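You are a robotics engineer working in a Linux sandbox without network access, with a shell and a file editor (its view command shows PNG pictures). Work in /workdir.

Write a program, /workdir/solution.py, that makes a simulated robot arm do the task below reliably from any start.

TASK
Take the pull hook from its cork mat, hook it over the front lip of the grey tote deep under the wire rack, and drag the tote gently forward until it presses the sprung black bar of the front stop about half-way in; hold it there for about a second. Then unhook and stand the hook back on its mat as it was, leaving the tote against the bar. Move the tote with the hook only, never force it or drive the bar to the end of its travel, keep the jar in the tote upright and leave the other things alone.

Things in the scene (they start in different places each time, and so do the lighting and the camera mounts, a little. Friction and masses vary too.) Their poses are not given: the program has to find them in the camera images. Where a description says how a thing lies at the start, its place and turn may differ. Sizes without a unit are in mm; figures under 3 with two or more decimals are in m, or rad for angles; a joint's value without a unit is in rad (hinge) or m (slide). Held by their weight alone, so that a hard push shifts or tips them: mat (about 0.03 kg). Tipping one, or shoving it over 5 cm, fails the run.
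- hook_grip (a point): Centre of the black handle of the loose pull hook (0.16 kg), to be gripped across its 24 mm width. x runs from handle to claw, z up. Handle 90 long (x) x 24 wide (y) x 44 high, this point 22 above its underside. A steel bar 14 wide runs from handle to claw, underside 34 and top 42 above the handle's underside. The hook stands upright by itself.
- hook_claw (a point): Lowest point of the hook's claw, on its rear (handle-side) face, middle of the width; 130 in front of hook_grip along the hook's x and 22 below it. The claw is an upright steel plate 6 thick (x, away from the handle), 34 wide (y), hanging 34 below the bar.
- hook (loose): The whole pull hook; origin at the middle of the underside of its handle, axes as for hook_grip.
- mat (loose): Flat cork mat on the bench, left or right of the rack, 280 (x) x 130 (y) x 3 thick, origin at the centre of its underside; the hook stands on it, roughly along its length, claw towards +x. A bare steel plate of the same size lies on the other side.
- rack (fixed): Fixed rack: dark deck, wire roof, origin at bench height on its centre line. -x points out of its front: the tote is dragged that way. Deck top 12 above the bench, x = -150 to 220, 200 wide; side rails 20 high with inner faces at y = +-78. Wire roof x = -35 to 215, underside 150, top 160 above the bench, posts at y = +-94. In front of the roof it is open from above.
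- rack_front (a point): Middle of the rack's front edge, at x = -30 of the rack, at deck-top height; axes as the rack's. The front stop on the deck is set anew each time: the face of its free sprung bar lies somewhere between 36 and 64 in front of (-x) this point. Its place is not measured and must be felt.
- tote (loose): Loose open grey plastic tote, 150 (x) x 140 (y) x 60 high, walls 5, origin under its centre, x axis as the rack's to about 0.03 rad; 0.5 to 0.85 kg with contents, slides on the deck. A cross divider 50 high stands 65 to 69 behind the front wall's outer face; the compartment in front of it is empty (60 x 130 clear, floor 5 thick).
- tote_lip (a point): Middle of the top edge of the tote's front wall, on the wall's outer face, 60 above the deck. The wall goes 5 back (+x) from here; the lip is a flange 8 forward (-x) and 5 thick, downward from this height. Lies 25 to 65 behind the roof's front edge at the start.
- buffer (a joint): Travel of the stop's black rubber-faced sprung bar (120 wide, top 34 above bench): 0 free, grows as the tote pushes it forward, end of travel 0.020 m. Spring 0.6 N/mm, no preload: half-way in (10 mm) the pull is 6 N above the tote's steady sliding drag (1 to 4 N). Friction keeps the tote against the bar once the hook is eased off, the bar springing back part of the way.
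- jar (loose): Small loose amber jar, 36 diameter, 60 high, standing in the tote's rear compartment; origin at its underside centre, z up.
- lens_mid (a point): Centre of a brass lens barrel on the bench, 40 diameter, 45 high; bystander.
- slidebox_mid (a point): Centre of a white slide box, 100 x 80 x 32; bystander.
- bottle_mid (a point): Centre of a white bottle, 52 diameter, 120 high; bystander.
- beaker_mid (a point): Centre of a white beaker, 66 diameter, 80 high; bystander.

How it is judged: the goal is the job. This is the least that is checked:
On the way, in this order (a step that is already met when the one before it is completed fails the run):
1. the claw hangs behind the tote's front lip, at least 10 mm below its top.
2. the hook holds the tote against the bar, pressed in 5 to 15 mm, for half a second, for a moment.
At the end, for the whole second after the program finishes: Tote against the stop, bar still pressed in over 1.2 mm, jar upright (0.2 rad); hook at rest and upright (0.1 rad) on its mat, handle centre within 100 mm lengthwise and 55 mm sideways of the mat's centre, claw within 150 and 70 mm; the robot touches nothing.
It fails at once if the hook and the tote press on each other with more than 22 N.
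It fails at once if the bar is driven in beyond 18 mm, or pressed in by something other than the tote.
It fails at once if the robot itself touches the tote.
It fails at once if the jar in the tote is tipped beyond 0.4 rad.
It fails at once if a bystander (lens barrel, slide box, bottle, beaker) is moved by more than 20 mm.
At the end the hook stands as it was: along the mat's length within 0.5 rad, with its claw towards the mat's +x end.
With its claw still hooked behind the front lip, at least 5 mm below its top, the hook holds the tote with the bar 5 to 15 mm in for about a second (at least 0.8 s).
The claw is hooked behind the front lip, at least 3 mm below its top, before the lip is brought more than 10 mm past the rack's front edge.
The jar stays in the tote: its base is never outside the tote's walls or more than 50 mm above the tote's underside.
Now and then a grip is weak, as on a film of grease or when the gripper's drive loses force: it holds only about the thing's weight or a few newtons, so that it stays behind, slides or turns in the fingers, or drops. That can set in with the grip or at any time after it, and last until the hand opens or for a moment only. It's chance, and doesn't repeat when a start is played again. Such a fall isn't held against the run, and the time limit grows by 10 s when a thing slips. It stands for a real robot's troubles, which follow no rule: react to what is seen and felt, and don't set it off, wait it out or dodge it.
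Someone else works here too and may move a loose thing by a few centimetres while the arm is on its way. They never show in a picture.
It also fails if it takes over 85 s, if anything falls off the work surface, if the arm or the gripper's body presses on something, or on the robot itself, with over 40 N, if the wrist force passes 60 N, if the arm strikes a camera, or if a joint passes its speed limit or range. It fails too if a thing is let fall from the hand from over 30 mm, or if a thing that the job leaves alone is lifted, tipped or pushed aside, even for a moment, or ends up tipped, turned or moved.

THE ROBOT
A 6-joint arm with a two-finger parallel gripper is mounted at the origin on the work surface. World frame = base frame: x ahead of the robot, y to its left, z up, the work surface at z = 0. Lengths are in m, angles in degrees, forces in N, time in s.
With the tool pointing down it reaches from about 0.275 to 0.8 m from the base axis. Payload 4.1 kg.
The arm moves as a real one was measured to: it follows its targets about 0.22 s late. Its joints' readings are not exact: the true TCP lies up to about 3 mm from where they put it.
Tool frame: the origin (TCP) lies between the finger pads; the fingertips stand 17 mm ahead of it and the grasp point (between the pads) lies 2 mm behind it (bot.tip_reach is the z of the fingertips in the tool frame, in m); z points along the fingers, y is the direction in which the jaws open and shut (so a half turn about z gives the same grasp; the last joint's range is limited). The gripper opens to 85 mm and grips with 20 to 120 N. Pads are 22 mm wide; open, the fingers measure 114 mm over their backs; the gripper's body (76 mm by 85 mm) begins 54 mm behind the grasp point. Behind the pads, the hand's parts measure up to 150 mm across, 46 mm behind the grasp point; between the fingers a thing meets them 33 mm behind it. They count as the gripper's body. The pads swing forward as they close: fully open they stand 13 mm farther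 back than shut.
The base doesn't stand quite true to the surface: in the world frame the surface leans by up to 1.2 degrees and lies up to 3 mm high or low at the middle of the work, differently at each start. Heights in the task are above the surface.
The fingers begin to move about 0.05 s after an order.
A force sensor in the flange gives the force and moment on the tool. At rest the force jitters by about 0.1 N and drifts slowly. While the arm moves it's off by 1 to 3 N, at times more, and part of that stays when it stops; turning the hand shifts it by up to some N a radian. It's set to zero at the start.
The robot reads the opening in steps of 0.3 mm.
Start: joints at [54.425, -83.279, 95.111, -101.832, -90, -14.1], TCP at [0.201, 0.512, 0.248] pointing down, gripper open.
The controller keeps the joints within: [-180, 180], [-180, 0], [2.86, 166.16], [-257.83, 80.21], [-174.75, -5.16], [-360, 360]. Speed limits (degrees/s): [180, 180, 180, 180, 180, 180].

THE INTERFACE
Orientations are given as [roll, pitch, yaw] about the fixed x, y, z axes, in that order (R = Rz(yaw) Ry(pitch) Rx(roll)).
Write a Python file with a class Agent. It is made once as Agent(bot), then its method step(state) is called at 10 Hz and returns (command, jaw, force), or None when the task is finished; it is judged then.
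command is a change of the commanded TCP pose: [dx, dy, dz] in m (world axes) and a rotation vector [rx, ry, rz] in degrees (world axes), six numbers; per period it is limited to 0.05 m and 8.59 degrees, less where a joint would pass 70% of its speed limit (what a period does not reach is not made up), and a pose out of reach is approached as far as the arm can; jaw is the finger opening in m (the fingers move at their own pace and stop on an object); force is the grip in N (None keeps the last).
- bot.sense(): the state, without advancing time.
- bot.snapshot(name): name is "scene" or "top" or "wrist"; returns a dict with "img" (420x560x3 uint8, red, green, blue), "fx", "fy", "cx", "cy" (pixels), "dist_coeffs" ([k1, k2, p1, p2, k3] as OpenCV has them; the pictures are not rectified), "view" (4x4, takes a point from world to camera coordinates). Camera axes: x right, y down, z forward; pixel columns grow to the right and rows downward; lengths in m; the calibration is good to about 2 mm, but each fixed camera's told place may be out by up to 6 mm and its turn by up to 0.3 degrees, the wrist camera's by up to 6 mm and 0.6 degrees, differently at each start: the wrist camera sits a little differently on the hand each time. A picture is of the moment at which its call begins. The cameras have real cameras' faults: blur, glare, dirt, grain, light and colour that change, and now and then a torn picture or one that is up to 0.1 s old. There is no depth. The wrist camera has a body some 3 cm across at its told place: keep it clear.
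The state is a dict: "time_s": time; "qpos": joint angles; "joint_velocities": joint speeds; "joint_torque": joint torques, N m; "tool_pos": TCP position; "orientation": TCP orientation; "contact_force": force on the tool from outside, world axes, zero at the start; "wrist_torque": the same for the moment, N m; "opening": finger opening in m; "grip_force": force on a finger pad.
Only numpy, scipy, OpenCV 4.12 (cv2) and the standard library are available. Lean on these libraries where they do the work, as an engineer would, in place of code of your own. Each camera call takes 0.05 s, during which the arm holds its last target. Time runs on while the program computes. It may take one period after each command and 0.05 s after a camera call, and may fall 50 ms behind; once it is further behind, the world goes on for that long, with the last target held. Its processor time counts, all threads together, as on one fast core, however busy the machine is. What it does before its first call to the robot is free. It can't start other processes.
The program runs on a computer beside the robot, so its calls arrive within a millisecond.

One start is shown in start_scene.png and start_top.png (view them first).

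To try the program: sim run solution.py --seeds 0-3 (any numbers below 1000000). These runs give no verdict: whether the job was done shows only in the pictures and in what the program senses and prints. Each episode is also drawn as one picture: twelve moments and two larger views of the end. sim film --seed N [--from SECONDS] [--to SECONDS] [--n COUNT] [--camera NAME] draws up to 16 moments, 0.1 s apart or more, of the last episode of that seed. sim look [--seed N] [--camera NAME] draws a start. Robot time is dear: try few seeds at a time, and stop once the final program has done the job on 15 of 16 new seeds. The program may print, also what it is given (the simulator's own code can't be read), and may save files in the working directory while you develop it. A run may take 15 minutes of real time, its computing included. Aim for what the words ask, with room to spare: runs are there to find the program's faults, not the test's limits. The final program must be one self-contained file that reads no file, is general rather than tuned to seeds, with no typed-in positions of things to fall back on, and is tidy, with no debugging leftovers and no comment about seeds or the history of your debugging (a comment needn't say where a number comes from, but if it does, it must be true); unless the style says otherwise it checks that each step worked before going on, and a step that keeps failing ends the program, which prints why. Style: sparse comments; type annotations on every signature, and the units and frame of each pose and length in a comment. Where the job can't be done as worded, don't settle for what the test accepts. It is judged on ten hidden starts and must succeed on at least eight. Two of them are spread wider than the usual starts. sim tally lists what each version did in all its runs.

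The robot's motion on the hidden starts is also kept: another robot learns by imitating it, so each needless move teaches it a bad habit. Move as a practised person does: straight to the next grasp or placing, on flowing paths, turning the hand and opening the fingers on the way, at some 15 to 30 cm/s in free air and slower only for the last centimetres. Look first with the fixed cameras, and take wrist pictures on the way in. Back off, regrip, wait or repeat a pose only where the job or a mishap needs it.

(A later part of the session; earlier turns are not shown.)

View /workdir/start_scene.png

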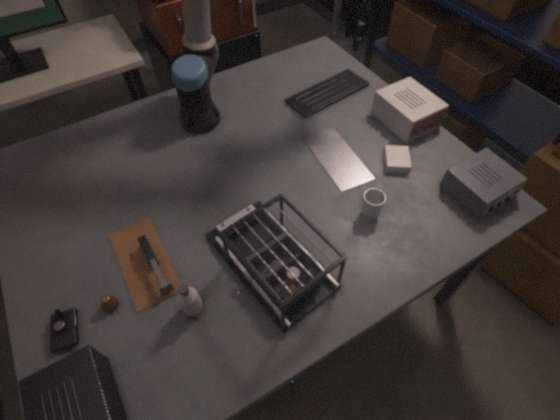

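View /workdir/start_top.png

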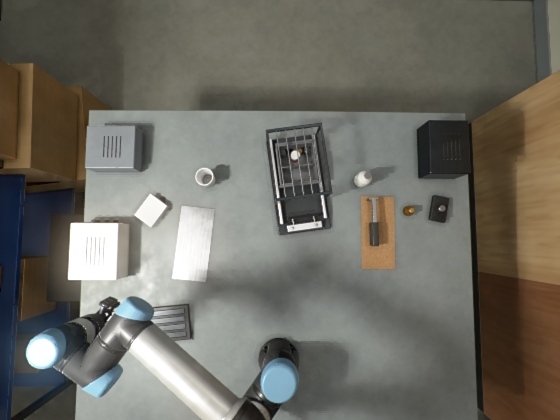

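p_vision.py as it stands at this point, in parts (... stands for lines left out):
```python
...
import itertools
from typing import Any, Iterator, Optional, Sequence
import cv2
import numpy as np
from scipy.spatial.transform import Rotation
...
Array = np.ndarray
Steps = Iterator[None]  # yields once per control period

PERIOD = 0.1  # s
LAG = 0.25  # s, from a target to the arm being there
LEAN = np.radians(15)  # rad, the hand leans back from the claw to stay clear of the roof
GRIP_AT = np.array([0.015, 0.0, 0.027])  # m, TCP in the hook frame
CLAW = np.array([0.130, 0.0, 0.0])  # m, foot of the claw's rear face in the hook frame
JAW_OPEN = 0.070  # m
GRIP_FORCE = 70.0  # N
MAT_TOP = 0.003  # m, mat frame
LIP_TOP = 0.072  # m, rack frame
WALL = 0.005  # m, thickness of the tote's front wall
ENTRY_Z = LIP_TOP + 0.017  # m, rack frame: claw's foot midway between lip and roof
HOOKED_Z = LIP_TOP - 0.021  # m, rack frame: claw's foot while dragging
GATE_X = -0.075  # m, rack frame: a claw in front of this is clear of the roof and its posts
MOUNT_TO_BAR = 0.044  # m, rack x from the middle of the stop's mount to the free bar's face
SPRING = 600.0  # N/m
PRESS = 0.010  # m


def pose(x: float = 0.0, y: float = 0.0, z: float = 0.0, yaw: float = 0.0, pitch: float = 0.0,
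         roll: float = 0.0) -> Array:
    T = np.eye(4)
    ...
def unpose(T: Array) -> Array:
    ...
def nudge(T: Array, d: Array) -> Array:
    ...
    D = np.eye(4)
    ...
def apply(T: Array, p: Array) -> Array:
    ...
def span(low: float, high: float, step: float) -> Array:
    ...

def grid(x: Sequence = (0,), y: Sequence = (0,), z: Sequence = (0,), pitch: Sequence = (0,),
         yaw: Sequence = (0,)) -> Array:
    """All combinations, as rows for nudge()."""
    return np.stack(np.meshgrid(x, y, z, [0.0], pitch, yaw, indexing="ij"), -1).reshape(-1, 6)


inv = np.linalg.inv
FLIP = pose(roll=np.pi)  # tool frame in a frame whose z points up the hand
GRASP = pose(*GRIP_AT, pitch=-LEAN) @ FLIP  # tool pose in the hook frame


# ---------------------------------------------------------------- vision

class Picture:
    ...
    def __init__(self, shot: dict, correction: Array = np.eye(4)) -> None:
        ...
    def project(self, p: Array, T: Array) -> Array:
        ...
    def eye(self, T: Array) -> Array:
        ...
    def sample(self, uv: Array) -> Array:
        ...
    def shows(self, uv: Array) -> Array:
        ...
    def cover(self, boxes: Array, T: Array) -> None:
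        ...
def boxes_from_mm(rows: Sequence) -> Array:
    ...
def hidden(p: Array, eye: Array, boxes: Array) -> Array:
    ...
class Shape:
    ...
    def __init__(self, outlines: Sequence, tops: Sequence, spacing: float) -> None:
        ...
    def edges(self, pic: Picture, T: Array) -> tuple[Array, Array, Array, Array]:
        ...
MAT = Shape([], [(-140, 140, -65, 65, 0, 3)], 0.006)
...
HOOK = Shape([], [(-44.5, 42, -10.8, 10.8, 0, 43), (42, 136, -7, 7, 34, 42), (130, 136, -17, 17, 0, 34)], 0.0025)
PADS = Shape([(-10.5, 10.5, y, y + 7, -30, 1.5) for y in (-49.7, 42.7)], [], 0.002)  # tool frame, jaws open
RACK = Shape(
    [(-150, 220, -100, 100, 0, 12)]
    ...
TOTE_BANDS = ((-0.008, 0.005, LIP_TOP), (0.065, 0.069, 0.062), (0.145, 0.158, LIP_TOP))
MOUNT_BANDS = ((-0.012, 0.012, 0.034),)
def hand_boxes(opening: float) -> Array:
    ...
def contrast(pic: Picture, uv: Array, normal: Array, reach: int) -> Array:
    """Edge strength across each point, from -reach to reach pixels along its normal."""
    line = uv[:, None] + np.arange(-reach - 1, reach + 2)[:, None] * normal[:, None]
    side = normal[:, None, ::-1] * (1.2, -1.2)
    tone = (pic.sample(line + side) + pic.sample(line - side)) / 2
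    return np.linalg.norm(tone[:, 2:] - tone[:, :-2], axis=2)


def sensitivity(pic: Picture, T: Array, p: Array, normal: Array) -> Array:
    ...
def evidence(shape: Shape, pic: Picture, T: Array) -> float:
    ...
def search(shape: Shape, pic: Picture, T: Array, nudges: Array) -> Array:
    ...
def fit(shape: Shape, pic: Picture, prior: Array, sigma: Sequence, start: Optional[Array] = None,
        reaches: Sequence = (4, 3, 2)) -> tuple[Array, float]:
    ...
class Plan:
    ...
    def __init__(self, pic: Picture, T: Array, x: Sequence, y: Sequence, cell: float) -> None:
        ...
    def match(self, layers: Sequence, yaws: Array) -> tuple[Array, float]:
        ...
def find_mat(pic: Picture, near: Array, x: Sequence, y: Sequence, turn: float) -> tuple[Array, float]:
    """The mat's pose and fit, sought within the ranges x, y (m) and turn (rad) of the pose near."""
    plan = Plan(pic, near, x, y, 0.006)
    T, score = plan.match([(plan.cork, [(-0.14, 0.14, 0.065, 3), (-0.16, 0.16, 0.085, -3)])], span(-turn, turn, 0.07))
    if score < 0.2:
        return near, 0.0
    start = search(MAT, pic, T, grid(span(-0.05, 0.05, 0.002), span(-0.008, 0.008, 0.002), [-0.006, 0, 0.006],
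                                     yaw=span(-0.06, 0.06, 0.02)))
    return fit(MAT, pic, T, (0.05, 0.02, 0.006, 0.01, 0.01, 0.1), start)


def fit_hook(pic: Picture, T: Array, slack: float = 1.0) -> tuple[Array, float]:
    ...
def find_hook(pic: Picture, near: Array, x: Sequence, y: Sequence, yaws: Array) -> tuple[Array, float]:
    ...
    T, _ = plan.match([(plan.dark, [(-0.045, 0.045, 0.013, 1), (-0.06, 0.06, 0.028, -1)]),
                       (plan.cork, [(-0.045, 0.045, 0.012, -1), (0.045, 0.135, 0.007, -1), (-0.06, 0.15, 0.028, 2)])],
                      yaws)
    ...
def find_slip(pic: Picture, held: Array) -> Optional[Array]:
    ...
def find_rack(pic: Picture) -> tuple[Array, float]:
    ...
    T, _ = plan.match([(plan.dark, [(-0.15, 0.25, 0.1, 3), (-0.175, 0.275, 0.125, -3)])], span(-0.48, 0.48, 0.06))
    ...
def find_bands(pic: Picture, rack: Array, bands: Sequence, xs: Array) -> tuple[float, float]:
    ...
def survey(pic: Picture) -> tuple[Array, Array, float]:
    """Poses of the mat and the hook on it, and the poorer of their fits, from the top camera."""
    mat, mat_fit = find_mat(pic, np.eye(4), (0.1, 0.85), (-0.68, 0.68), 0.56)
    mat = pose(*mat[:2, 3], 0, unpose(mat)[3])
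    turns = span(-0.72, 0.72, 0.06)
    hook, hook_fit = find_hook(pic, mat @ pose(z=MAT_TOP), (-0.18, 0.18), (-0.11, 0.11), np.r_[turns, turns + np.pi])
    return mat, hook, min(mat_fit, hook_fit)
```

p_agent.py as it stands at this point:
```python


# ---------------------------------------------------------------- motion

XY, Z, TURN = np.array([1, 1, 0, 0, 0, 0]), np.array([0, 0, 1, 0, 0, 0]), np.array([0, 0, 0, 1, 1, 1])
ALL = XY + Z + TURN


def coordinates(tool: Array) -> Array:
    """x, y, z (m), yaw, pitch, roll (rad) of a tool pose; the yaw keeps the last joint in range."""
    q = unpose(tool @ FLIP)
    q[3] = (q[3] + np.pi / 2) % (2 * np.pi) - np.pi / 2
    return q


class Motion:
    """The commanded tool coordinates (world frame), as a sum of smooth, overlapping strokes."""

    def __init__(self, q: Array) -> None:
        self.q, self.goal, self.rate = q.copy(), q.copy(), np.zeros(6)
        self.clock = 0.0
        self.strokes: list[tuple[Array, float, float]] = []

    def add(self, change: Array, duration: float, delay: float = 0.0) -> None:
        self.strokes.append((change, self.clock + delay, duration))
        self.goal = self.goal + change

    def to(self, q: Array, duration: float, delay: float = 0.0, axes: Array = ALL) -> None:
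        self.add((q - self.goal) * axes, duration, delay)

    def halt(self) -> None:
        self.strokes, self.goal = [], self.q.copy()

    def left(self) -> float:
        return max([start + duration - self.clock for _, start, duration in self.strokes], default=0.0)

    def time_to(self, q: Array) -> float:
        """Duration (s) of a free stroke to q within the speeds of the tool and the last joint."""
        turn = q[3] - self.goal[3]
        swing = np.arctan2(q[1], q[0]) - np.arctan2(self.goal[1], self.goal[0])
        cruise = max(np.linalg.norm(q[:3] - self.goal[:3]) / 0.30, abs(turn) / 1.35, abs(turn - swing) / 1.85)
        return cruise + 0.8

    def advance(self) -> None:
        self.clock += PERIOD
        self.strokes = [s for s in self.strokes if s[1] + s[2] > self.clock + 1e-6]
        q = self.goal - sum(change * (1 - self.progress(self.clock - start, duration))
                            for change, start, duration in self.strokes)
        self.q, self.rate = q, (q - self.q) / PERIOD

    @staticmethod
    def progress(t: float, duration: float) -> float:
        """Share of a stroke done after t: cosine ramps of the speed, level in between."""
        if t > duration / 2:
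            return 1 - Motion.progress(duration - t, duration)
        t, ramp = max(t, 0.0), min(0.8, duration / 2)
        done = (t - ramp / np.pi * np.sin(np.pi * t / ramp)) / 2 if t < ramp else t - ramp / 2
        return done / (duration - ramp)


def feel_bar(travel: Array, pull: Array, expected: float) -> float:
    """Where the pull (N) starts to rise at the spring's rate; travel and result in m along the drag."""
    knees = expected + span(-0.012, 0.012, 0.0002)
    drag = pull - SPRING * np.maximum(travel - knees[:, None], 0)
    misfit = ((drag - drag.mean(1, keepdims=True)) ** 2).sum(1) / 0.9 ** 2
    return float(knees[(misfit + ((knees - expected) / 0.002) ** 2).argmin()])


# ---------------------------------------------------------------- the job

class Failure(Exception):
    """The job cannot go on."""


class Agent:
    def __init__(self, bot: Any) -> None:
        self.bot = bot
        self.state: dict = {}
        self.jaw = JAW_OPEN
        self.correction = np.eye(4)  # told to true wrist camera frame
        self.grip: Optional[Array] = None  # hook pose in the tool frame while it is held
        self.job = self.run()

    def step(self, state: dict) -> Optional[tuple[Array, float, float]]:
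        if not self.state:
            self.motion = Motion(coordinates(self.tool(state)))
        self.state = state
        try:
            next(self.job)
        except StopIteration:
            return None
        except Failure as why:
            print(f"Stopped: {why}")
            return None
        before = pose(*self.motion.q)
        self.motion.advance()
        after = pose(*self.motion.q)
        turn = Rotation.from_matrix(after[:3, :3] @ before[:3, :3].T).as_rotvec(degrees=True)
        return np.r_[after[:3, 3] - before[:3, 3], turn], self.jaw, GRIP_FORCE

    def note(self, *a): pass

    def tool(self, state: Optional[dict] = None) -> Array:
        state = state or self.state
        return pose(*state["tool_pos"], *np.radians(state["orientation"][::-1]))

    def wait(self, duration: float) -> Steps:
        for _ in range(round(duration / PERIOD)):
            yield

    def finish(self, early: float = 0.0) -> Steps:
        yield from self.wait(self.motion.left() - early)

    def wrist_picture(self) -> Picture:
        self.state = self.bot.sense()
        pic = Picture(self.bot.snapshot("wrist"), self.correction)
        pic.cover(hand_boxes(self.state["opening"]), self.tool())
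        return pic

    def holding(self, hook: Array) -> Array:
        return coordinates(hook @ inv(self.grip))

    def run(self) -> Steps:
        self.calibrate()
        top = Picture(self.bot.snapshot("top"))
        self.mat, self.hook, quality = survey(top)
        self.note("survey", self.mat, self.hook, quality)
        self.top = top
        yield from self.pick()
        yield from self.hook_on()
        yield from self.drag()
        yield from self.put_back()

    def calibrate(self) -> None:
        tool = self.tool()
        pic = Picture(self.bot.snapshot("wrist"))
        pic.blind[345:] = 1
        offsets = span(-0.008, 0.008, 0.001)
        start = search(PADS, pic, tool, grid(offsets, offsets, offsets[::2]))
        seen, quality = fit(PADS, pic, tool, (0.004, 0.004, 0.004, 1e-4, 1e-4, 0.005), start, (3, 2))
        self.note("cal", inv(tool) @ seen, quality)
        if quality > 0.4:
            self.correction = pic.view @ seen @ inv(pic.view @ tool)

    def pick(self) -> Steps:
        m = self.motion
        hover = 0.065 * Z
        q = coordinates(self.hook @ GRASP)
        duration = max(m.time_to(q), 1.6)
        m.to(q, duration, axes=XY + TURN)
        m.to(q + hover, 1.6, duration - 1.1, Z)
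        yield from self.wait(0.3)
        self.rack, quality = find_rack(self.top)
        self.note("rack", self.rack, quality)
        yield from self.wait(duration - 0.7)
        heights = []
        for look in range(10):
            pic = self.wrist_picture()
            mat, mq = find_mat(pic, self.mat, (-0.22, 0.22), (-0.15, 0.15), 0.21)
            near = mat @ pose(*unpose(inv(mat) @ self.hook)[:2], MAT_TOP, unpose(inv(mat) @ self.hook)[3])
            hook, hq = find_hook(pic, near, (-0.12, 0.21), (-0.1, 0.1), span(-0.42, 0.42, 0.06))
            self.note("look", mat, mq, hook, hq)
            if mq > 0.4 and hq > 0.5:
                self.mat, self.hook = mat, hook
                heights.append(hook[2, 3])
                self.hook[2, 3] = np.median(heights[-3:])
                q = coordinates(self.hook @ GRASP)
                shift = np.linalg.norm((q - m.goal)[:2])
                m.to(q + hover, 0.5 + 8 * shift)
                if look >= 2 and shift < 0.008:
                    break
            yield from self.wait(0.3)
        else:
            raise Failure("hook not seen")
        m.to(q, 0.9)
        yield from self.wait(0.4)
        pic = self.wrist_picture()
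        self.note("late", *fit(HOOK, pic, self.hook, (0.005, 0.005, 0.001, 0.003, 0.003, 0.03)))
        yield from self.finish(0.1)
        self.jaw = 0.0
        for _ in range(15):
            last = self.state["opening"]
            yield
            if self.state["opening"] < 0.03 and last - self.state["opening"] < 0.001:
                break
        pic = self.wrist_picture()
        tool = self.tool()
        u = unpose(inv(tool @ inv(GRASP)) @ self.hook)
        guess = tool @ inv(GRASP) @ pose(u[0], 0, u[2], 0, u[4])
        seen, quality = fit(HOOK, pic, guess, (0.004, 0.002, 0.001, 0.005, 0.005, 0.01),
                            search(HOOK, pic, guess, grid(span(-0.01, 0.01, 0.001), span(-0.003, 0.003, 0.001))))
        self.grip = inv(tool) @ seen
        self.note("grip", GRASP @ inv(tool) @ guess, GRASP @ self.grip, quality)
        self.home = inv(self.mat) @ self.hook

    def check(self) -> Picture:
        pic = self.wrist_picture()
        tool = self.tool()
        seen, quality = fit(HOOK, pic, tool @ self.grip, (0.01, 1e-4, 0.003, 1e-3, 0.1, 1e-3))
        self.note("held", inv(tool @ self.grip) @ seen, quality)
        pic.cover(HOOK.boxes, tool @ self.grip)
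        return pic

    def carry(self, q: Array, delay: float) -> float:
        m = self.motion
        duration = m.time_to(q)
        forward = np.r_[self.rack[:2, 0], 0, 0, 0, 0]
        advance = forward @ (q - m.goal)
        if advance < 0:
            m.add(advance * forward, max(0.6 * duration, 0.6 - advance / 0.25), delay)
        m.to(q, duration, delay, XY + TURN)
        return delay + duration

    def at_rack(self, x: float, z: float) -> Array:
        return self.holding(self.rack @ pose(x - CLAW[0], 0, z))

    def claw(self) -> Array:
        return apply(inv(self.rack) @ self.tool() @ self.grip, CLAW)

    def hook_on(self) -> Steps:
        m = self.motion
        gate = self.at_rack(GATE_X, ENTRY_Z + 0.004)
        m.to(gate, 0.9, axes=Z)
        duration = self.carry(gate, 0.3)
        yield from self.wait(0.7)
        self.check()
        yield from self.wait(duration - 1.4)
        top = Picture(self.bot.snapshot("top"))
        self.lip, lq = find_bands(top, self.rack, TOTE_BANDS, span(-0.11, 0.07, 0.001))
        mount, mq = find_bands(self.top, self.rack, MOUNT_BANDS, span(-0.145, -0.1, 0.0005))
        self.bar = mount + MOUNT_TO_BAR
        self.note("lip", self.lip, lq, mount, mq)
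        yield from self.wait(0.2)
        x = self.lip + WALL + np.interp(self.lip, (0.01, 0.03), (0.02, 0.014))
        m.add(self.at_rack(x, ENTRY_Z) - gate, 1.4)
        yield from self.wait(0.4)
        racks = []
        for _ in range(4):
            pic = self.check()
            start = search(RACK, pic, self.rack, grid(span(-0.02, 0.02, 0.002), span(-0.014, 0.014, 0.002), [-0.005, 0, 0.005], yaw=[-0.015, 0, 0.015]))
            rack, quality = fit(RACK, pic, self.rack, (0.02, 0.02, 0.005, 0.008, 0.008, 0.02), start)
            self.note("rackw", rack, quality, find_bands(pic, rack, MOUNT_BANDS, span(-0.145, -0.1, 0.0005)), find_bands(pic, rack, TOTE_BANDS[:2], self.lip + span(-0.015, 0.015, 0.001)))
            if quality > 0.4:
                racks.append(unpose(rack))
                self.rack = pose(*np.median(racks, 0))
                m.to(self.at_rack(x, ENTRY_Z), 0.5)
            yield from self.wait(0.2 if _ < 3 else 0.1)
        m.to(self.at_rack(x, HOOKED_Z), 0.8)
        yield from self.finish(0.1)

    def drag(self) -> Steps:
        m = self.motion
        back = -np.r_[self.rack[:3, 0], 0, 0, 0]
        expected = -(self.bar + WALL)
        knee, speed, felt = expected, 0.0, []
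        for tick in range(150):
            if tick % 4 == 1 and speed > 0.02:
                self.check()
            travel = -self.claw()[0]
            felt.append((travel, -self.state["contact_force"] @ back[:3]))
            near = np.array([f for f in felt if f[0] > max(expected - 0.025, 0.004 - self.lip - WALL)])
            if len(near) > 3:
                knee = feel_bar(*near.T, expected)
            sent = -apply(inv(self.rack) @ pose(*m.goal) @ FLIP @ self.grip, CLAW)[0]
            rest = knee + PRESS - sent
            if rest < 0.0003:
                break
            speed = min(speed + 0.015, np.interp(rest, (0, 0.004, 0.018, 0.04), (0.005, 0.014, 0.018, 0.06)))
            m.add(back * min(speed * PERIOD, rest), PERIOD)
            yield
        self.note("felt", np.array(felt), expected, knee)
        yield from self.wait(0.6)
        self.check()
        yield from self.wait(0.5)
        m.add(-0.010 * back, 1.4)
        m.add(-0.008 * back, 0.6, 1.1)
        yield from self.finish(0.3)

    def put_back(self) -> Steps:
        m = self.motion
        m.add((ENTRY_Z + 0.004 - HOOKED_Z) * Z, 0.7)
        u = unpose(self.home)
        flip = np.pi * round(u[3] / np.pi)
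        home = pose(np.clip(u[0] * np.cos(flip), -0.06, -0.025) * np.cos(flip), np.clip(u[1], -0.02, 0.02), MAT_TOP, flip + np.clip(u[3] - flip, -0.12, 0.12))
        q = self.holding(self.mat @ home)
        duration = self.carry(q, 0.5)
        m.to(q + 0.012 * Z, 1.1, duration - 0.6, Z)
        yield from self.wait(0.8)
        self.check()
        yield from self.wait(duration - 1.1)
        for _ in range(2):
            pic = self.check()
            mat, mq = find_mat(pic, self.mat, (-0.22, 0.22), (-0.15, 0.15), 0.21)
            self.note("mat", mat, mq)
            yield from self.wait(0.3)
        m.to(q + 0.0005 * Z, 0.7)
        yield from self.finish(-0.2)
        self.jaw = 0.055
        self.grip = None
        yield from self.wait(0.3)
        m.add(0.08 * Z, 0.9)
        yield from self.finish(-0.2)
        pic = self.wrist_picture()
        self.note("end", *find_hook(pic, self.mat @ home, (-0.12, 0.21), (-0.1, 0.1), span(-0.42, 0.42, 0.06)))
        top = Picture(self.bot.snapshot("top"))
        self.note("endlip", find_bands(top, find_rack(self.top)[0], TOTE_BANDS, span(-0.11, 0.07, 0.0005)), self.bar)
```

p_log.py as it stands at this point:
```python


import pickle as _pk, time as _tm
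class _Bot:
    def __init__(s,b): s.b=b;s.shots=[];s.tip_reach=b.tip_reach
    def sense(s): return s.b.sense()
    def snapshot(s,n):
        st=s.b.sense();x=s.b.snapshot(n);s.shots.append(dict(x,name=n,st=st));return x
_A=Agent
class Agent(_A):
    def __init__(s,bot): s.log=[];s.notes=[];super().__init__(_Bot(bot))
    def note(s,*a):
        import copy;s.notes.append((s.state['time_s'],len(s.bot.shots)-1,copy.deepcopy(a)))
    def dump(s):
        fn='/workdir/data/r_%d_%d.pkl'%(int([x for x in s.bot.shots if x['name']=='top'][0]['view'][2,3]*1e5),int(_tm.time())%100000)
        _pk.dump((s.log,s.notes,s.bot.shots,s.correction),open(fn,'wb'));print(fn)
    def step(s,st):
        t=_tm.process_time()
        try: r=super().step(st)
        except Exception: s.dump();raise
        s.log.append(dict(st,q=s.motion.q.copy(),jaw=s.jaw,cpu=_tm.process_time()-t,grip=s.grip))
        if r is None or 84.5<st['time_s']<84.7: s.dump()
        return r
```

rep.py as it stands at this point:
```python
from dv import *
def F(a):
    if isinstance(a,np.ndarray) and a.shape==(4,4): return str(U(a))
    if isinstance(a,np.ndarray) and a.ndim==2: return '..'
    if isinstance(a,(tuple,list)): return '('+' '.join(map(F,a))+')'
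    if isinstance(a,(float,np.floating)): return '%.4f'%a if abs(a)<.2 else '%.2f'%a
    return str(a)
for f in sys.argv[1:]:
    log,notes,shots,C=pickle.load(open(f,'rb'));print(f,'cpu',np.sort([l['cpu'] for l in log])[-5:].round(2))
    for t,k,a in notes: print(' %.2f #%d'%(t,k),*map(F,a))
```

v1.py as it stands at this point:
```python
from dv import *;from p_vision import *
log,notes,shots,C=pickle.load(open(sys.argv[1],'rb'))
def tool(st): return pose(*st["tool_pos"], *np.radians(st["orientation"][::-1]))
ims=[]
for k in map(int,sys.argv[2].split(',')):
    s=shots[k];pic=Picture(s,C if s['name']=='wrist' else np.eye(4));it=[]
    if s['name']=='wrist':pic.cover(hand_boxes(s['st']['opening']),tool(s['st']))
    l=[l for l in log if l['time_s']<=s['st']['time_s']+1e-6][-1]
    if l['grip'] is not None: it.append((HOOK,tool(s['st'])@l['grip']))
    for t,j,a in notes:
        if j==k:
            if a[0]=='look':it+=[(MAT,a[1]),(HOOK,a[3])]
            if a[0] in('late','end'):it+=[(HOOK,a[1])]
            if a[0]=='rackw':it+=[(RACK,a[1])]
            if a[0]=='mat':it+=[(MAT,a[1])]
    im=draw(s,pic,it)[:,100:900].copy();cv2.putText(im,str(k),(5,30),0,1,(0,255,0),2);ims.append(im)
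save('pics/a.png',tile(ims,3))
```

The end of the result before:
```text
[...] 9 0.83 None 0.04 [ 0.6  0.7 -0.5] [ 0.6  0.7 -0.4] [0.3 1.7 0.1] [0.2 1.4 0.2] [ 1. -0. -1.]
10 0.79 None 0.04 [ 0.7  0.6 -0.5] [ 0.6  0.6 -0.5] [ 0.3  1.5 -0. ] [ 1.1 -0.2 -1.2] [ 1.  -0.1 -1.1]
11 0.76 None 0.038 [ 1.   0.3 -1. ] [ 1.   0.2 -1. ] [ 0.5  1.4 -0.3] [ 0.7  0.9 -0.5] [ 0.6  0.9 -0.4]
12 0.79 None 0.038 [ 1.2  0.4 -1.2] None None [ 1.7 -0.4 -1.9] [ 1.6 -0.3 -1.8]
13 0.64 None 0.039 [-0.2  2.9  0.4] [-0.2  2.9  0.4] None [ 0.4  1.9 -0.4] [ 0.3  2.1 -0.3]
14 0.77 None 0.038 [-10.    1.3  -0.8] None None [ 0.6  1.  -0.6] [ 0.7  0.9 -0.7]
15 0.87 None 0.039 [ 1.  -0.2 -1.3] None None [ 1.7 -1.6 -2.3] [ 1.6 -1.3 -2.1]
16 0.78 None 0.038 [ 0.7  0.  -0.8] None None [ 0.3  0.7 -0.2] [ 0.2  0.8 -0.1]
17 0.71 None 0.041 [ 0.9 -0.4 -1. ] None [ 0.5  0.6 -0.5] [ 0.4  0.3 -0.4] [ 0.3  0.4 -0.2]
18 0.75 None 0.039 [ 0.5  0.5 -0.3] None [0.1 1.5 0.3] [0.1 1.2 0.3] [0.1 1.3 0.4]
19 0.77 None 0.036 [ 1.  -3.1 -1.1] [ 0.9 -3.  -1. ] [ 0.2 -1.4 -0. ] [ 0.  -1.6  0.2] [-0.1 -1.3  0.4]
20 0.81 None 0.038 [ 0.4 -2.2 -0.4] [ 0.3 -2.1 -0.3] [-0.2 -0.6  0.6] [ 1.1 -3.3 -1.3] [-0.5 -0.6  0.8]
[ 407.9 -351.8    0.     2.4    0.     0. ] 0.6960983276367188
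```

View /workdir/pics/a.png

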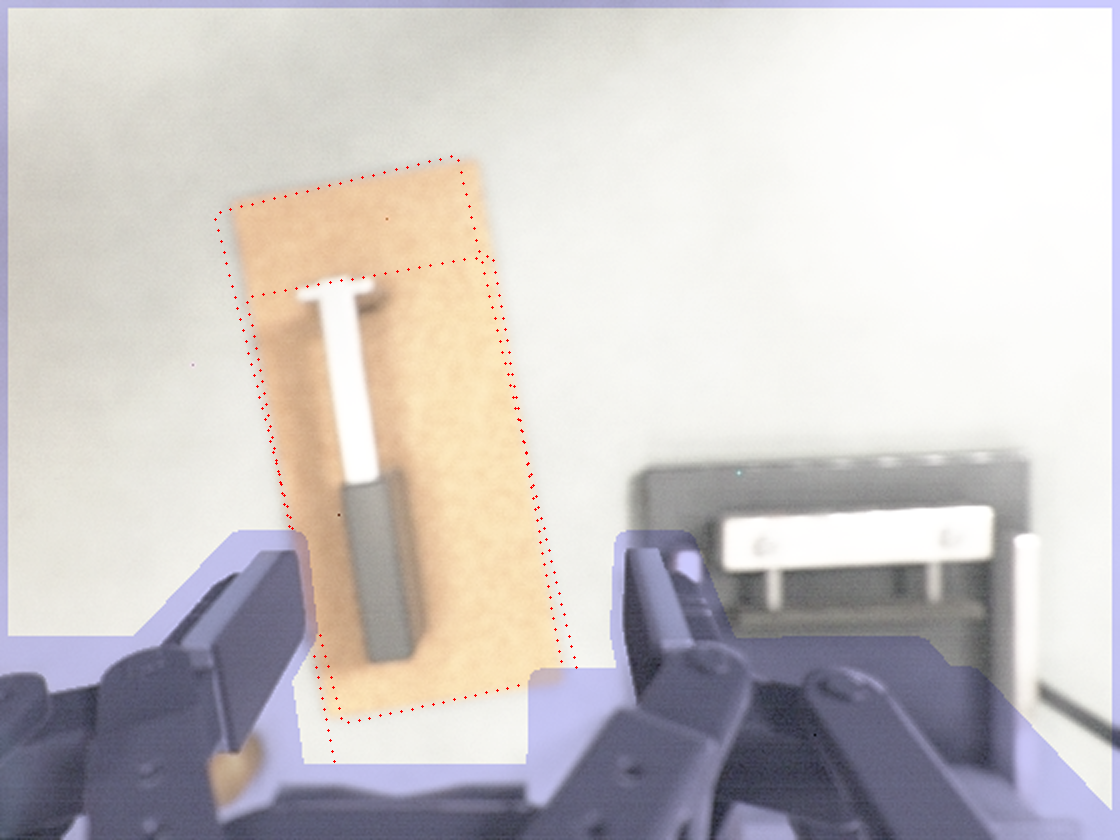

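```bash
cd /workdir; export OPENBLAS_NUM_THREADS=1; python3 - <<'E'
s=open('p_vision.py').read()
def rep(a,b):
    global s
    assert s.count(a)==1,a
    s=s.replace(a,b)
rep("return np.linalg.norm(tone[:, 2:] - tone[:, :-2], axis=2)","return np.linalg.norm(tone[:, 2:] - tone[:, :-2], axis=2) * pic.shows(line[:, 1:-1])")
rep("grid(span(-0.05, 0.05, 0.002), span(-0.008, 0.008, 0.002), [-0.006, 0, 0.006],","grid(span(-0.03, 0.03, 0.002), span(-0.008, 0.008, 0.002), [-0.006, 0, 0.006],")
rep("span(-turn, turn, 0.07))","span(-turn, turn, 0.05))")
rep("(-0.68, 0.68), 0.56)","(-0.68, 0.68), 0.55)")
rep("GRIP_FORCE = 70.0  # N\n","GRIP_FORCE = 60.0  # N\nLIGHT_GRIP = 20.0  # N, lets the hook pivot in the fingers\n")
rep("CLAW = np.array","BALANCE = np.array([0.02, 0.0, 0.026])  # m, rough centre of mass in the hook frame\nCLAW = np.array")
rep("HOOKED_Z =","CARRY_Z = ENTRY_Z + 0.004  # m, rack frame: the hook's underside while it is carried\nHOOKED_Z =")
open('p_vision.py','w').write(s)
s=open('p_agent.py').read()
s=s[:s.index("def feel_bar")]
rep('''    def halt(self) -> None:
        self.strokes, self.goal = [], self.q.copy()
''','''    def halt(self) -> None:
        self.strokes, self.goal = [], self.q.copy()
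        self.add(0.08 * self.rate, 0.2)
''')
s+='''def feel_bar(travel: Array, pull: Array, expected: float) -> float:
    """Where the pull (N) starts to rise from the steady drag; travel, expected and result in m along the drag."""
    knees = expected + span(-0.008, 0.008, 0.0002)
    # Friction at the claw loads or unloads the tote, which changes the apparent spring rate.
    rates = SPRING * np.array([0.75, 0.9, 1.05, 1.2])
    drag = pull - rates[:, None, None] * np.maximum(travel - knees[:, None], 0)
    misfit = (drag.var(2) * len(pull)).min(0) / 0.7 ** 2
    return float(knees[(misfit + ((knees - expected) / 0.0025) ** 2).argmin()])


# ---------------------------------------------------------------- the job

class Failure(Exception):
    """The job cannot go on."""


class Mishap(Exception):
    """A step went wrong and is to be tried again."""


class Slip(Mishap):
    """The hook moved in the fingers or left them."""


class Agent:
    def __init__(self, bot: Any) -> None:
        self.bot = bot
        self.state: dict = {}
        self.jaw, self.force = JAW_OPEN, GRIP_FORCE
        self.correction = np.eye(4)  # from the wrist camera's told frame to its true one
        self.mat, self.rack = np.eye(4), np.eye(4)  # poses
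        self.hook = np.eye(4)  # pose, where it was last seen or held
        self.home = np.eye(4)  # pose in the mat frame at which the hook is put back
        self.grip: Optional[Array] = None  # hook pose in the tool frame while it is held
        self.lip = self.bar = 0.0  # m, rack x of the tote's front face and of the free bar's face
        self.moments: list[Array] = []  # N m, world axes, one per period
        self.pressed = False
        self.job = self.run()

    def step(self, state: dict) -> Optional[tuple[Array, float, float]]:
        if not self.state:
            self.motion = Motion(coordinates(tool_pose(state)))
        self.state = state
        self.moments.append(np.array(state["wrist_torque"]))
        try:
            next(self.job)
        except StopIteration:
            return None
        except Failure as why:
            print(f"Stopped: {why}")
            return None
        before = pose(*self.motion.q)
        self.motion.advance()
        after = pose(*self.motion.q)
        turn = Rotation.from_matrix(after[:3, :3] @ before[:3, :3].T).as_rotvec(degrees=True)
        return np.r_[after[:3, 3] - before[:3, 3], turn], self.jaw, self.force

    def run(self) -> Steps:
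        top = self.look_around()
        self.head_for_hook()
        yield from self.wait(0.2)
        self.measure_rack(top)
        mishap: Optional[Mishap] = None
        for _ in range(6):
            try:
                if isinstance(mishap, Slip):
                    yield from self.let_go()
                if self.grip is None:
                    yield from self.pick(lost=mishap is not None)
                elif mishap:
                    yield from self.back_out()
                if not self.pressed:
                    yield from self.hook_on()
                    yield from self.press()
                yield from self.put_back()
                return
            except Mishap as what:
                print(f"{self.state['time_s']:.1f} s: {what}")
                self.motion.halt()
                mishap = what
        raise Failure(f"too many mishaps; the last: {mishap}")

    # ------------------------------------------------------------ sensing

    @property
    def tool(self) -> Array:
        return tool_pose(self.state)

    def claw(self) -> Array:
        """The foot of the claw (m, rack frame)."""
        return apply(inv(self.rack) @ self.hook, CLAW)

    def over_tote(self) -> bool:
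        x, y, _ = self.claw()
        return self.lip < x < self.lip + 0.065 and abs(y) < 0.05

    def hooked(self) -> bool:
        return self.over_tote() and self.claw()[2] < LIP_TOP - 0.004

    def wrist_picture(self) -> Picture:
        self.state = self.bot.sense()
        pic = Picture(self.bot.snapshot("wrist"), self.correction)
        pic.cover(hand_boxes(self.state["opening"]), self.tool)
        return pic

    def look_around(self) -> Picture:
        """Calibrate the wrist camera on the open fingers; find the mat and the hook in a top picture."""
        for _ in range(3):
            pic = Picture(self.bot.snapshot("wrist"))
            pic.blind[345:] = 1
            offsets = span(-0.008, 0.008, 0.001)
            start = search(PADS, pic, self.tool, grid(offsets, offsets, offsets[::2]))
            pads, share = fit(PADS, pic, self.tool, (0.004, 0.004, 0.004, 1e-4, 1e-4, 0.005), start, (3, 2))
            self.note("cal", inv(self.tool) @ pads, share)
            if share > 0.5:
                self.correction = pic.view @ pads @ inv(pic.view @ self.tool)
                break
        for _ in range(5):
            top = Picture(self.bot.snapshot("top"))
            self.mat, self.hook, share = survey(top)
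            self.note("survey", self.mat, self.hook, share)
            if share > 0.45:
                self.home = home_on_mat(inv(self.mat) @ self.hook)
                return top
        raise Failure("the top camera does not show the hook on its mat")

    def measure_rack(self, top: Picture) -> None:
        for _ in range(5):
            self.rack, share = find_rack(top)
            mount, strength = find_bands(top, self.rack, MOUNT_BANDS, span(-0.145, -0.1, 0.0005))
            self.note("rack", self.rack, share, mount, strength)
            if share > 0.6 and strength > 1.0:
                self.bar = mount + MOUNT_TO_BAR
                self.rack_from_top = self.rack
                return
            top = Picture(self.bot.snapshot("top"))
        raise Failure("the top camera does not show the rack")

    def measure_tote(self) -> None:
        found: list[float] = []
        for _ in range(5):
            top = Picture(self.bot.snapshot("top"))
            lip, strength = find_bands(top, self.rack_from_top, TOTE_BANDS, span(-0.11, 0.07, 0.001))
            self.note("lip", lip, strength)
            if strength > 1.2 and any(abs(lip - other) < 0.004 for other in [self.lip, *found]):
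                self.lip = lip
                return
            found.append(lip)
        raise Failure("the top camera does not show the tote")

    def check_grip(self) -> Picture:
        """Raise Slip if two wrist pictures agree that the hook has moved in the fingers."""
        for _ in range(2):
            pic = self.wrist_picture()
            self.hook = self.tool @ self.grip
            slipped = find_slip(pic, self.hook)
            self.note("held", None if slipped is None else inv(self.hook) @ slipped)
            if slipped is None:
                pic.cover(HOOK.boxes, self.hook)
                return pic
        self.hook, self.grip = slipped, inv(self.tool) @ slipped
        raise Slip("the hook slipped in the fingers")

    def resting(self, hook: Array) -> Array:
        """The pose in which the upright hook lies on what is below it: mat, bench, rack or tote."""
        x, y, _ = apply(inv(self.mat) @ hook, BALANCE)
        if np.hypot(x / 0.2, y / 0.11) < 1:
            floor, blocks = self.mat, boxes_from_mm([(-140, 140, -65, 65, 0, 3)])
        else:
            lip, bar = 1000 * self.lip, 1000 * self.bar
            floor, blocks = self.rack, np.concatenate([RACK.boxes[[0, -2, -1]], boxes_from_mm([
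                (bar - 56, bar, -65, 65, 0, 35), (lip - 8, lip, -70, 70, 0, 72)])])
        local = inv(floor) @ hook
        x, y, _ = apply(local, CLAW + (0, 0, 0.034))
        options = []
        for pitch in span(-0.4, 0.3, 0.005):
            T = pose(x, y, 0, unpose(local)[3], pitch) @ pose(-CLAW[0], 0, -0.034)
            p = apply(T, UNDERSIDE)
            above = ((p[:, None, :2] >= blocks[:, 0, :2]) & (p[:, None, :2] <= blocks[:, 1, :2])).all(2)
            T[2, 3] += ((above * blocks[:, 1, 2]).max(1) - p[:, 2]).max()
            options.append(T)
        return floor @ min(options, key=lambda T: apply(T, BALANCE)[2])

    def see_hook(self, lost: bool) -> bool:
        """Update the hook's pose, and the mat's, from a wrist picture."""
        pic = self.wrist_picture()
        if np.linalg.norm((self.hook - self.mat)[:2, 3]) < 0.2:
            mat, share = find_mat(pic, self.mat, (-0.22, 0.22), (-0.15, 0.15), 0.2)
            self.note("mat", mat, share)
            if share > 0.7:
                self.mat = mat
        near = self.resting(self.hook)
        reach, turn = (0.1, 0.9) if lost else (0.06, 0.42)
        found = [find_hook(pic, near, (-0.06 - reach, 0.15 + reach), (-0.04 - reach, 0.04 + reach),
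                           span(-turn, turn, 0.06)), fit_hook(pic, near, 2.5 if lost else 1.0)]
        if lost:
            found = [fit_hook(pic, self.resting(T), 2.0) for T, _ in found]
        hook, share = max(found, key=lambda f: f[1] * evidence(HOOK, pic, f[0]))
        self.note("look", hook, share, evidence(HOOK, pic, hook))
        if share > 0.6:
            self.hook = hook
        return share > 0.6

    # ------------------------------------------------------------ moving

    def wait(self, duration: float, touchy: bool = False) -> Steps:
        """Let the strokes run, watching for a dropped hook and, if touchy, for a knock."""
        for _ in range(round(duration / PERIOD)):
            yield
            if self.grip is None:
                continue
            if self.state["opening"] < 0.019:
                self.grip = None
                raise Slip("the hook left the fingers")
            self.hook = self.tool @ self.grip
            if touchy and np.linalg.norm(self.moments[-1] - self.moments[-4]) > 0.45:
                raise Mishap("the hook knocked against something")

    def travel(self, duration: float) -> Steps:
        """Wait, with a look at the grip every half second."""
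        while duration > 0.55:
            yield from self.wait(0.5)
            self.check_grip()
            duration -= 0.5
        yield from self.wait(duration)

    def holding(self, hook: Array) -> Array:
        """Tool coordinates that put the held hook at a pose, as far as the hand may lean."""
        q = coordinates(hook @ inv(self.grip))
        q[4] = np.clip(q[4], -LEAN - 0.06, 0.06)
        return q

    def at_rack(self, x: float, z: float) -> Array:
        """Tool coordinates for the claw's foot at x, z (m, rack frame) on the rack's centre line."""
        return self.holding(self.rack @ pose(x - CLAW[0], 0, z))

    def lift(self) -> None:
        """Start raising the hook to carrying height."""
        x, y, _, yaw, _, _ = unpose(inv(self.rack) @ self.hook)
        q = self.holding(self.rack @ pose(x, y, CARRY_Z, yaw))
        droop = CARRY_Z - apply(inv(self.rack) @ pose(*q) @ FLIP @ self.grip, CLAW)[2]
        q[2] += max(droop, 0.0)
        self.motion.to(q, 0.5 + 4.5 * abs(q[2] - self.motion.goal[2]), axes=Z + (0, 0, 0, 0, 1, 1))

    def carry(self, q: Array, delay: float) -> float:
        """Start across to q, drawing back from the rack early; returns the time (s) until there."""
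        m = self.motion
        duration = m.time_to(q)
        forward = np.r_[self.rack[:2, 0], 0, 0, 0, 0]
        advance = forward @ (q - m.goal)
        if advance < 0:
            m.add(advance * forward, min(duration, max(0.6 * duration, 0.8 - advance / 0.25)), delay)
        m.to(q, duration, delay, XY + TURN)
        return delay + duration

    def grasp_coordinates(self) -> Array:
        q = coordinates(self.hook @ GRASP)
        q[4] = max(q[4], -LEAN - 0.03)
        return q

    def head_for_hook(self) -> None:
        m, q = self.motion, self.grasp_coordinates()
        duration = max(m.time_to(q), 1.6)
        m.to(q, duration, axes=XY + TURN)
        m.to(q + HOVER * Z, 1.6, duration - 1.1, Z)

    # ------------------------------------------------------------ steps

    def pick(self, lost: bool) -> Steps:
        m = self.motion
        self.jaw, self.force = JAW_OPEN, GRIP_FORCE
        if lost:
            self.hook = self.resting(self.hook)
            q = self.grasp_coordinates() + (HOVER + 0.04) * Z
            m.to(q, 0.9, axes=Z)
            m.to(q, m.time_to(q), 0.3)
            yield from self.wait(m.left())
        else:
            yield from self.wait(m.left() - 0.9)
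        confirmed = 0
        for _ in range(10):
            if self.see_hook(lost):
                q = self.grasp_coordinates()
                change = q + HOVER * Z - m.goal
                shift = np.linalg.norm(change[:2]) + 0.06 * abs(change[3])
                m.add(change, 0.5 + min(8 * shift, 0.4 + 3 * shift))
                confirmed += 1
                if confirmed >= (2 if lost else 3) and shift < 0.008:
                    break
            yield from self.wait(0.3)
        else:
            raise Failure("the wrist camera does not show the hook standing upright")
        m.to(q, 0.9)
        yield from self.wait(0.2)
        expected = self.hook
        if self.see_hook(False) and np.linalg.norm((self.hook - expected)[:2, 3]) > 0.012:
            raise Mishap("the hook was moved")
        self.hook = expected
        yield from self.wait(m.left())
        self.jaw = 0.0
        for _ in range(15):
            before = self.state["opening"]
            yield
            if self.state["opening"] < 0.06 and before - self.state["opening"] < 0.001:
                break
        if not 0.02 < self.state["opening"] < 0.028:
            raise Slip("the fingers did not close on the handle")
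        # Closing centres the handle between the pads and leaves its height as it was.
        x, _, z, _, pitch, _ = unpose(inv(self.tool @ inv(GRASP)) @ self.hook)
        centred = self.tool @ inv(GRASP) @ pose(x, 0, z, 0, pitch)
        for _ in range(3):
            pic = self.wrist_picture()
            start = search(HOOK, pic, centred, grid(span(-0.006, 0.006, 0.0005), span(-0.003, 0.003, 0.0005)))
            self.hook, share = fit(HOOK, pic, centred, (0.004, 0.001, 0.001, 0.003, 0.005, 0.01), start, (3, 2))
            self.grip = inv(self.tool) @ self.hook
            self.note("grip", GRASP @ inv(self.tool) @ centred, GRASP @ self.grip, share)
            if share > 0.55:
                return
        self.hook, self.grip = centred, inv(self.tool) @ centred
        raise Slip("the hook does not sit in the fingers as it should")

    def hook_on(self) -> Steps:
        m = self.motion
        if self.hooked():
            m.to(self.at_rack(self.claw()[0] + 0.003, HOOKED_Z), 0.9)
            yield from self.wait(m.left())
            return
        self.lift()
        gate = self.at_rack(min(GATE_X, self.lip), CARRY_Z)
        duration = self.carry(gate, 0.3)
        m.to(gate, duration)
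        yield from self.travel(duration - 0.6)
        self.measure_tote()
        yield from self.wait(0.1)
        depth = self.lip + WALL + np.interp(self.lip, (0.01, 0.03), (0.02, 0.014))  # m, rack x
        m.to(self.at_rack(depth, ENTRY_Z), 1.4)
        yield from self.wait(0.4)
        racks = []
        for look in range(9):
            pic = self.check_grip()
            nudges = grid(span(-0.02, 0.02, 0.002), span(-0.014, 0.014, 0.002), [-0.005, 0, 0.005],
                          yaw=[-0.015, 0, 0.015])
            rack, share = fit(RACK, pic, self.rack, (0.02, 0.02, 0.005, 0.008, 0.008, 0.02),
                              search(RACK, pic, self.rack, nudges))
            self.note("rackw", rack, share)
            if share > 0.45:
                racks.append(unpose(rack))
                self.rack = pose(*np.median(racks, 0))
                m.to(self.at_rack(depth, ENTRY_Z), 0.5)
            if look >= 3 and len(racks) >= 2:
                break
            yield from self.wait(0.2 if look else 0.3, touchy=look > 0)
        else:
            raise Mishap("the wrist camera does not show the rack")
        m.to(self.at_rack(depth, HOOKED_Z), 0.8)
        yield from self.wait(0.7, touchy=True)

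    def press(self) -> Steps:
        """Drag the tote until the bar is felt, press it half-way in, hold it there and ease off."""
        m = self.motion
        back = -np.r_[self.rack[:3, 0], 0, 0, 0]
        expected = knee = -(self.bar + WALL)  # m, of the claw along the rack's -x, as are caught and sent
        caught = -(self.lip + WALL)
        slack = np.mean([self.state["contact_force"], self.bot.sense()["contact_force"]], 0)
        speed, felt = 0.0, []
        for tick in itertools.count():
            if tick % 3 == 2:
                self.check_tote_grip()
            pull = (slack - self.state["contact_force"]) @ back[:3]
            if pull > 15:
                m.halt()
                m.add(-0.012 * back, 0.5)
                yield from self.wait(0.5)
                raise Mishap("the tote resists too much")
            if -self.claw()[0] > max(expected - 0.025, caught + 0.005):
                felt.append((-self.claw()[0], pull))
                knee = feel_bar(*np.transpose(felt), expected)
            sent = -apply(inv(self.rack) @ pose(*m.goal) @ FLIP @ self.grip, CLAW)[0]
            rest = knee + PRESS - sent
            if rest < 0.0003:
                break
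            speed = min(speed + 0.015, np.interp(rest, (0, 0.004, 0.018, 0.04), (0.006, 0.015, 0.02, 0.06)))
            m.add(back * min(speed * PERIOD, rest), PERIOD)
            yield from self.wait(PERIOD)
        for _ in range(3):
            yield from self.wait(0.3)
            self.check_tote_grip()
        pull = (slack - self.state["contact_force"]) @ back[:3]
        self.note("felt", np.array(felt), expected, knee, pull)
        if pull < 3.5:
            raise Mishap("the bar was not felt")
        self.pressed = True
        m.add(-0.010 * back, 1.4)
        m.add(-0.008 * back, 0.6, 1.1)
        yield from self.travel(m.left() - 0.3)

    def check_tote_grip(self) -> None:
        """Check the grip while dragging, and keep up with the tote's place."""
        try:
            self.check_grip()
        finally:
            self.lip = min(self.lip, self.claw()[0] - WALL)

    def put_back(self) -> Steps:
        m = self.motion
        self.lift()
        delay = 0.5
        if self.claw()[0] > GATE_X and self.over_tote():
            m.to(self.at_rack(GATE_X, CARRY_Z), 1.0, delay, XY)
            delay += 0.6
        duration = self.carry(self.holding(self.mat @ self.home), delay)
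        m.to(self.holding(self.mat @ self.home) + 0.014 * Z, 1.1, duration - 0.4, Z)
        yield from self.wait(0.1)
        yield from self.travel(duration - 0.4)
        for _ in range(2):
            mat, share = find_mat(self.check_grip(), self.mat, (-0.22, 0.22), (-0.15, 0.15), 0.2)
            self.note("mat", mat, share)
            x, y, _, yaw, _, _ = unpose(inv(self.mat) @ mat)
            if share > 0.65 and np.hypot(x, y) + 0.1 * abs(yaw) > 0.012:
                self.mat = self.mat @ pose(x, y, 0, yaw)
                m.to(self.holding(self.mat @ self.home), 0.7, axes=XY + TURN)
            yield from self.wait(0.3)
        self.check_grip()
        yield from self.wait(m.left() - 0.3)
        yield from self.set_down(self.mat @ self.home, 0.0006)
        m.add(0.07 * Z, 0.8)
        yield from self.wait(0.9)
        if not any(self.see_hook(False) for _ in range(3)):
            raise Slip("the hook is not standing where it was put")
        x, y, _, yaw, _, _ = unpose(inv(self.mat @ self.home) @ self.hook)
        if abs(x) > 0.025 or abs(y) > 0.015 or abs(yaw) > 0.15:
            raise Slip("the hook is not standing where it was put")

    def set_down(self, rest: Array, gap: float) -> Steps:
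        """Lower the hook the last bit, to gap (m) above the pose rest or until it touches, and open."""
        m = self.motion
        m.to(self.holding(rest) + gap * Z, 0.8)
        before = self.state["contact_force"][2]
        for _ in range(round((m.left() + LAG) / PERIOD)):
            yield from self.wait(PERIOD)
            if self.state["contact_force"][2] - before > 7:
                m.halt()
                m.to(coordinates(self.tool), 0.2, axes=Z)
                break
        self.hook, self.grip, self.jaw = rest, None, JAW_OPEN
        yield from self.wait(0.2)

    def let_go(self) -> Steps:
        """Lay a hook that has slipped on the tote's lip or the mat, so that it can be gripped afresh."""
        m = self.motion
        if self.grip is None:
            self.jaw = JAW_OPEN
            yield from self.wait(0.2)
            return
        yield from self.wait(0.3)
        x, y, z = apply(inv(self.mat) @ self.hook, BALANCE)
        if self.over_tote() or (abs(x) < 0.1 and abs(y) < 0.045):
            slipped = find_slip(self.wrist_picture(), self.hook)
            if slipped is not None:
                self.hook, self.grip = slipped, inv(self.tool) @ slipped
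            rest = self.resting(self.hook)
        else:
            self.lift()
            rest = self.mat @ self.home
            yield from self.wait(self.carry(self.holding(rest), 0.3) - 0.4)
        self.force = LIGHT_GRIP
        q = self.holding(rest)
        q[2] = min(q[2] + 0.016, m.goal[2])
        m.to(q, 0.5 + 8 * abs(q[2] - m.goal[2]))
        yield from self.wait(m.left() - 0.3)
        yield from self.set_down(rest, 0.003)

    def back_out(self) -> Steps:
        """Take the hook out in front of the rack for another try."""
        m = self.motion
        m.to(coordinates(self.tool), 0.2)
        self.lift()
        m.to(self.at_rack(min(GATE_X, self.lip - 0.02), CARRY_Z), 1.2, 0.6, XY)
        yield from self.travel(m.left() + LAG)
'''
open('p_agent.py','w').write(s)
s=open('p_vision.py').read()
rep('''inv = np.linalg.inv
''','''def tool_pose(state: dict) -> Array:
    return pose(*state["tool_pos"], *np.radians(state["orientation"][::-1]))


def home_on_mat(start: Array) -> Array:
    """The hook's starting pose, drawn in to where it stands well on the mat; both in the mat frame."""
    x, y, _, yaw, _, _ = unpose(start)
    way = pose(yaw=np.pi * round(yaw / np.pi))
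    x, y, _, yaw, _, _ = unpose(way @ start)
    return way @ pose(np.clip(x, -0.06, -0.025), np.clip(y, -0.02, 0.02), MAT_TOP, np.clip(yaw, -0.12, 0.12))


inv = np.linalg.inv
''')
rep("JAW_OPEN = 0.070  # m\n","HOVER = 0.065  # m, height of the TCP above the grasp until the wrist camera has confirmed it\nJAW_OPEN = 0.070  # m\n")
rep("HOVER = ","""# m, hook frame: points along the undersides of handle, bar and claw
UNDERSIDE = np.array([(x, 0, 0.034 * (0.046 < x < 0.131)) for x in np.arange(-0.045, 0.137, 0.003)])
HOVER = """)
open('p_vision.py','w').write(s)
E
cat > p_log.py <<'E'


import pickle as _pk, time as _tm, copy as _cp
class _Bot:
    def __init__(s,b): s.b=b;s.n=0;s.f=None;s.buf=[];s.tip_reach=b.tip_reach
    def sense(s): return s.b.sense()
    def put(s,k,x):
        s.buf.append((k,x))
        if s.f:
            for r in s.buf:_pk.dump(r,s.f)
            s.buf=[];s.f.flush()
    def snapshot(s,n):
        st=s.b.sense();x=s.b.snapshot(n);s.n+=1
        if n=='top' and not s.f:
            fn='/workdir/data/r_%d_%d.pkl'%(int(_tm.time())%100000,int(x['view'][2,3]*1e5));s.f=open(fn,'wb');print(fn)
        s.put('shot',dict(x,name=n,st=st));return x
_A=Agent
class Agent(_A):
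    def __init__(s,bot): super().__init__(_Bot(bot))
    def note(s,*a): s.bot.put('note',(s.state['time_s'],s.bot.n-1,a))
    def hack(s,r): return r
    def step(s,st):
        t=_tm.process_time();r=super().step(st)
        if r is not None: r=s.hack(r)
        s.bot.put('log',dict(st,q=s.motion.q.copy(),jaw=s.jaw,cpu=_tm.process_time()-t,grip=s.grip,C=s.correction,rack=s.rack,lip=s.lip,hook=s.hook))
        if r is None:
            top=Picture(s.bot.snapshot('top'));lip=find_bands(top,s.rack_from_top,TOTE_BANDS,span(-.11,.07,.0005))
            m,h,q=survey(top);print('END pressed-in mm %.1f'%(1000*(s.bar-lip[0])),'hook on mat',(unpose(inv(m)@h)[[0,1,3]]*(1000,1000,57.3)).round(),round(q,2))
        return r
E
cat >> dv.py <<'E'
def load(f):
    o={'log':[],'note':[],'shot':[]}
    with open(f,'rb') as h:
        while True:
            try:k,x=pickle.load(h)
            except Exception:break
            o[k].append(x)
    return o['log'],o['note'],o['shot'],o['log'][-1]['C']
E
sed -i "s/pickle.load(open(f,'rb'))/load(f)/" rep.py; sed -i "s/pickle.load(open(sys.argv\[1\],'rb'))/load(sys.argv[1])/; s/if a\[0\]=='look':it+=.*/if a[0]=='look':it+=[(HOOK,a[1])]/" v1.py
sed -i "s/    for t,k,a in notes: print/    for t,k,a in notes:\n      if a!=('held',None): print/" rep.py
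mv data/r_124600_18239.pkl data/old.pkl
cat p_vision.py p_agent.py p_log.py > dev.py; sim run dev.py --seeds 1-4; python3 rep.py data/r_*
```

```text
seed 1: ran (28.27 s, 0.42 s of it while the program computed)
  peaks (forces smoothed over 0.04 s; joint_speed as a share of its limit): {'wrist_N': 15.75, 'joint_speed': 0.4}
  printed:
    /workdir/data/r_18615_127077.pkl
    11.8 s: the hook slipped in the fingers
    END pressed-in mm 7.5 hook on mat [-28.  -1.  -4.] 0.72
seed 2: ran (31.92 s, 0.78 s of it while the program computed)
  peaks (forces smoothed over 0.04 s; joint_speed as a share of its limit): {'wrist_N': 9.8, 'joint_speed': 0.34}
  printed:
    /workdir/data/r_18617_126744.pkl
    4.0 s: the hook does not sit in the fingers as it should
    9.1 s: the hook does not sit in the fingers as it should
    END pressed-in mm 7.5 hook on mat [-60.  -1.  -2.] 0.77
seed 3: ran (26.27 s, 0.27 s of it while the program computed)
  peaks (forces smoothed over 0.04 s; joint_speed as a share of its limit): {'wrist_N': 9.79, 'joint_speed': 0.53}
  printed:
    /workdir/data/r_18617_126953.pkl
    END pressed-in mm 8.0 hook on mat [-50. -31.  37.] 0.62
seed 4: ran (21.16 s, 0.11 s of it while the program computed)
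  peaks (forces smoothed over 0.04 s; joint_speed as a share of its limit): {'wrist_N': 9.42, 'joint_speed': 0.19}
  printed:
    /workdir/data/r_18617_126888.pkl
    END pressed-in mm 5.0 hook on mat [-57.  19.   3.] 0.91
seed 1 drawn, picture: /workdir/pics/film_24_1.png
seed 2 drawn, picture: /workdir/pics/film_24_2.png
seed 3 drawn, picture: /workdir/pics/film_24_3.png
seed 4 drawn, picture: /workdir/pics/film_24_4.png
4 run
data/r_18615_127077.pkl cpu [0.19 0.2  0.23 0.25 0.34]
 0.00 #0 cal [-1.8 -4.2 -1.1  0.1 -0.  -0. ] 0.78
 0.00 #1 survey [418.8 232.8   0.   -4.2   0.    0. ] [392.  236.4   3.  -10.3   0.    0. ] 0.85
 0.38 #1 rack [572.4 -20.6  -0.2   7.5   0.1   0. ] 0.81 -0.1285 4.00
 1.98 #2 mat [423.1 225.6   1.9  -3.9   0.2   0. ] 0.99
 1.98 #2 look [396.9 229.    5.2  -9.9   0.2  -0. ] 0.84 0.47
 2.38 #3 mat [423.7 225.8   1.9  -4.    0.4  -0. ] 1.00
 2.38 #3 look [397.4 229.4   5.3 -10.3   0.4  -0.1] 0.76 0.47
 2.78 #4 mat [424.  226.    1.8  -4.1   0.4  -0.1] 0.99
 2.78 #4 look [397.7 229.3   5.1 -10.3   0.4  -0.2] 0.79 0.46
 3.03 #5 mat [424.2 225.8   2.3  -4.    0.5  -0.1] 0.99
 3.03 #5 look [397.9 229.    5.6 -10.1   0.5  -0.2] 0.85 0.48
 4.28 #6 grip [-0.1  0.  -0.4 -0.   0.  -0. ] [ 1.4 -0.2  0.4  0.3 -0.1  0. ] 0.80
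 5.83 #9 lip 0.0120 7.47
 5.83 #10 lip 0.0120 7.50
 6.43 #11 rackw [589.6 -25.3   0.1   7.7   0.2  -0. ] 0.73
 6.78 #12 rackw [579.3 -26.4  -0.1   7.7   0.5   0.1] 0.64
 7.03 #13 rackw [577.7 -26.5   0.9   8.2   0.7  -0.3] 0.60
 7.28 #14 rackw [578.  -26.4   0.6   7.9   0.8   0.2] 0.68
Traceback (most recent call last):
  File "/workdir/rep.py", line 11, in <module>
    if a!=('held',None): print(' %.2f #%d'%(t,k),*map(F,a))
       ^^^^^^^^^^^^^^^^
ValueError: The truth value of an array with more than one element is ambiguous. Use a.any() or a.all()
```

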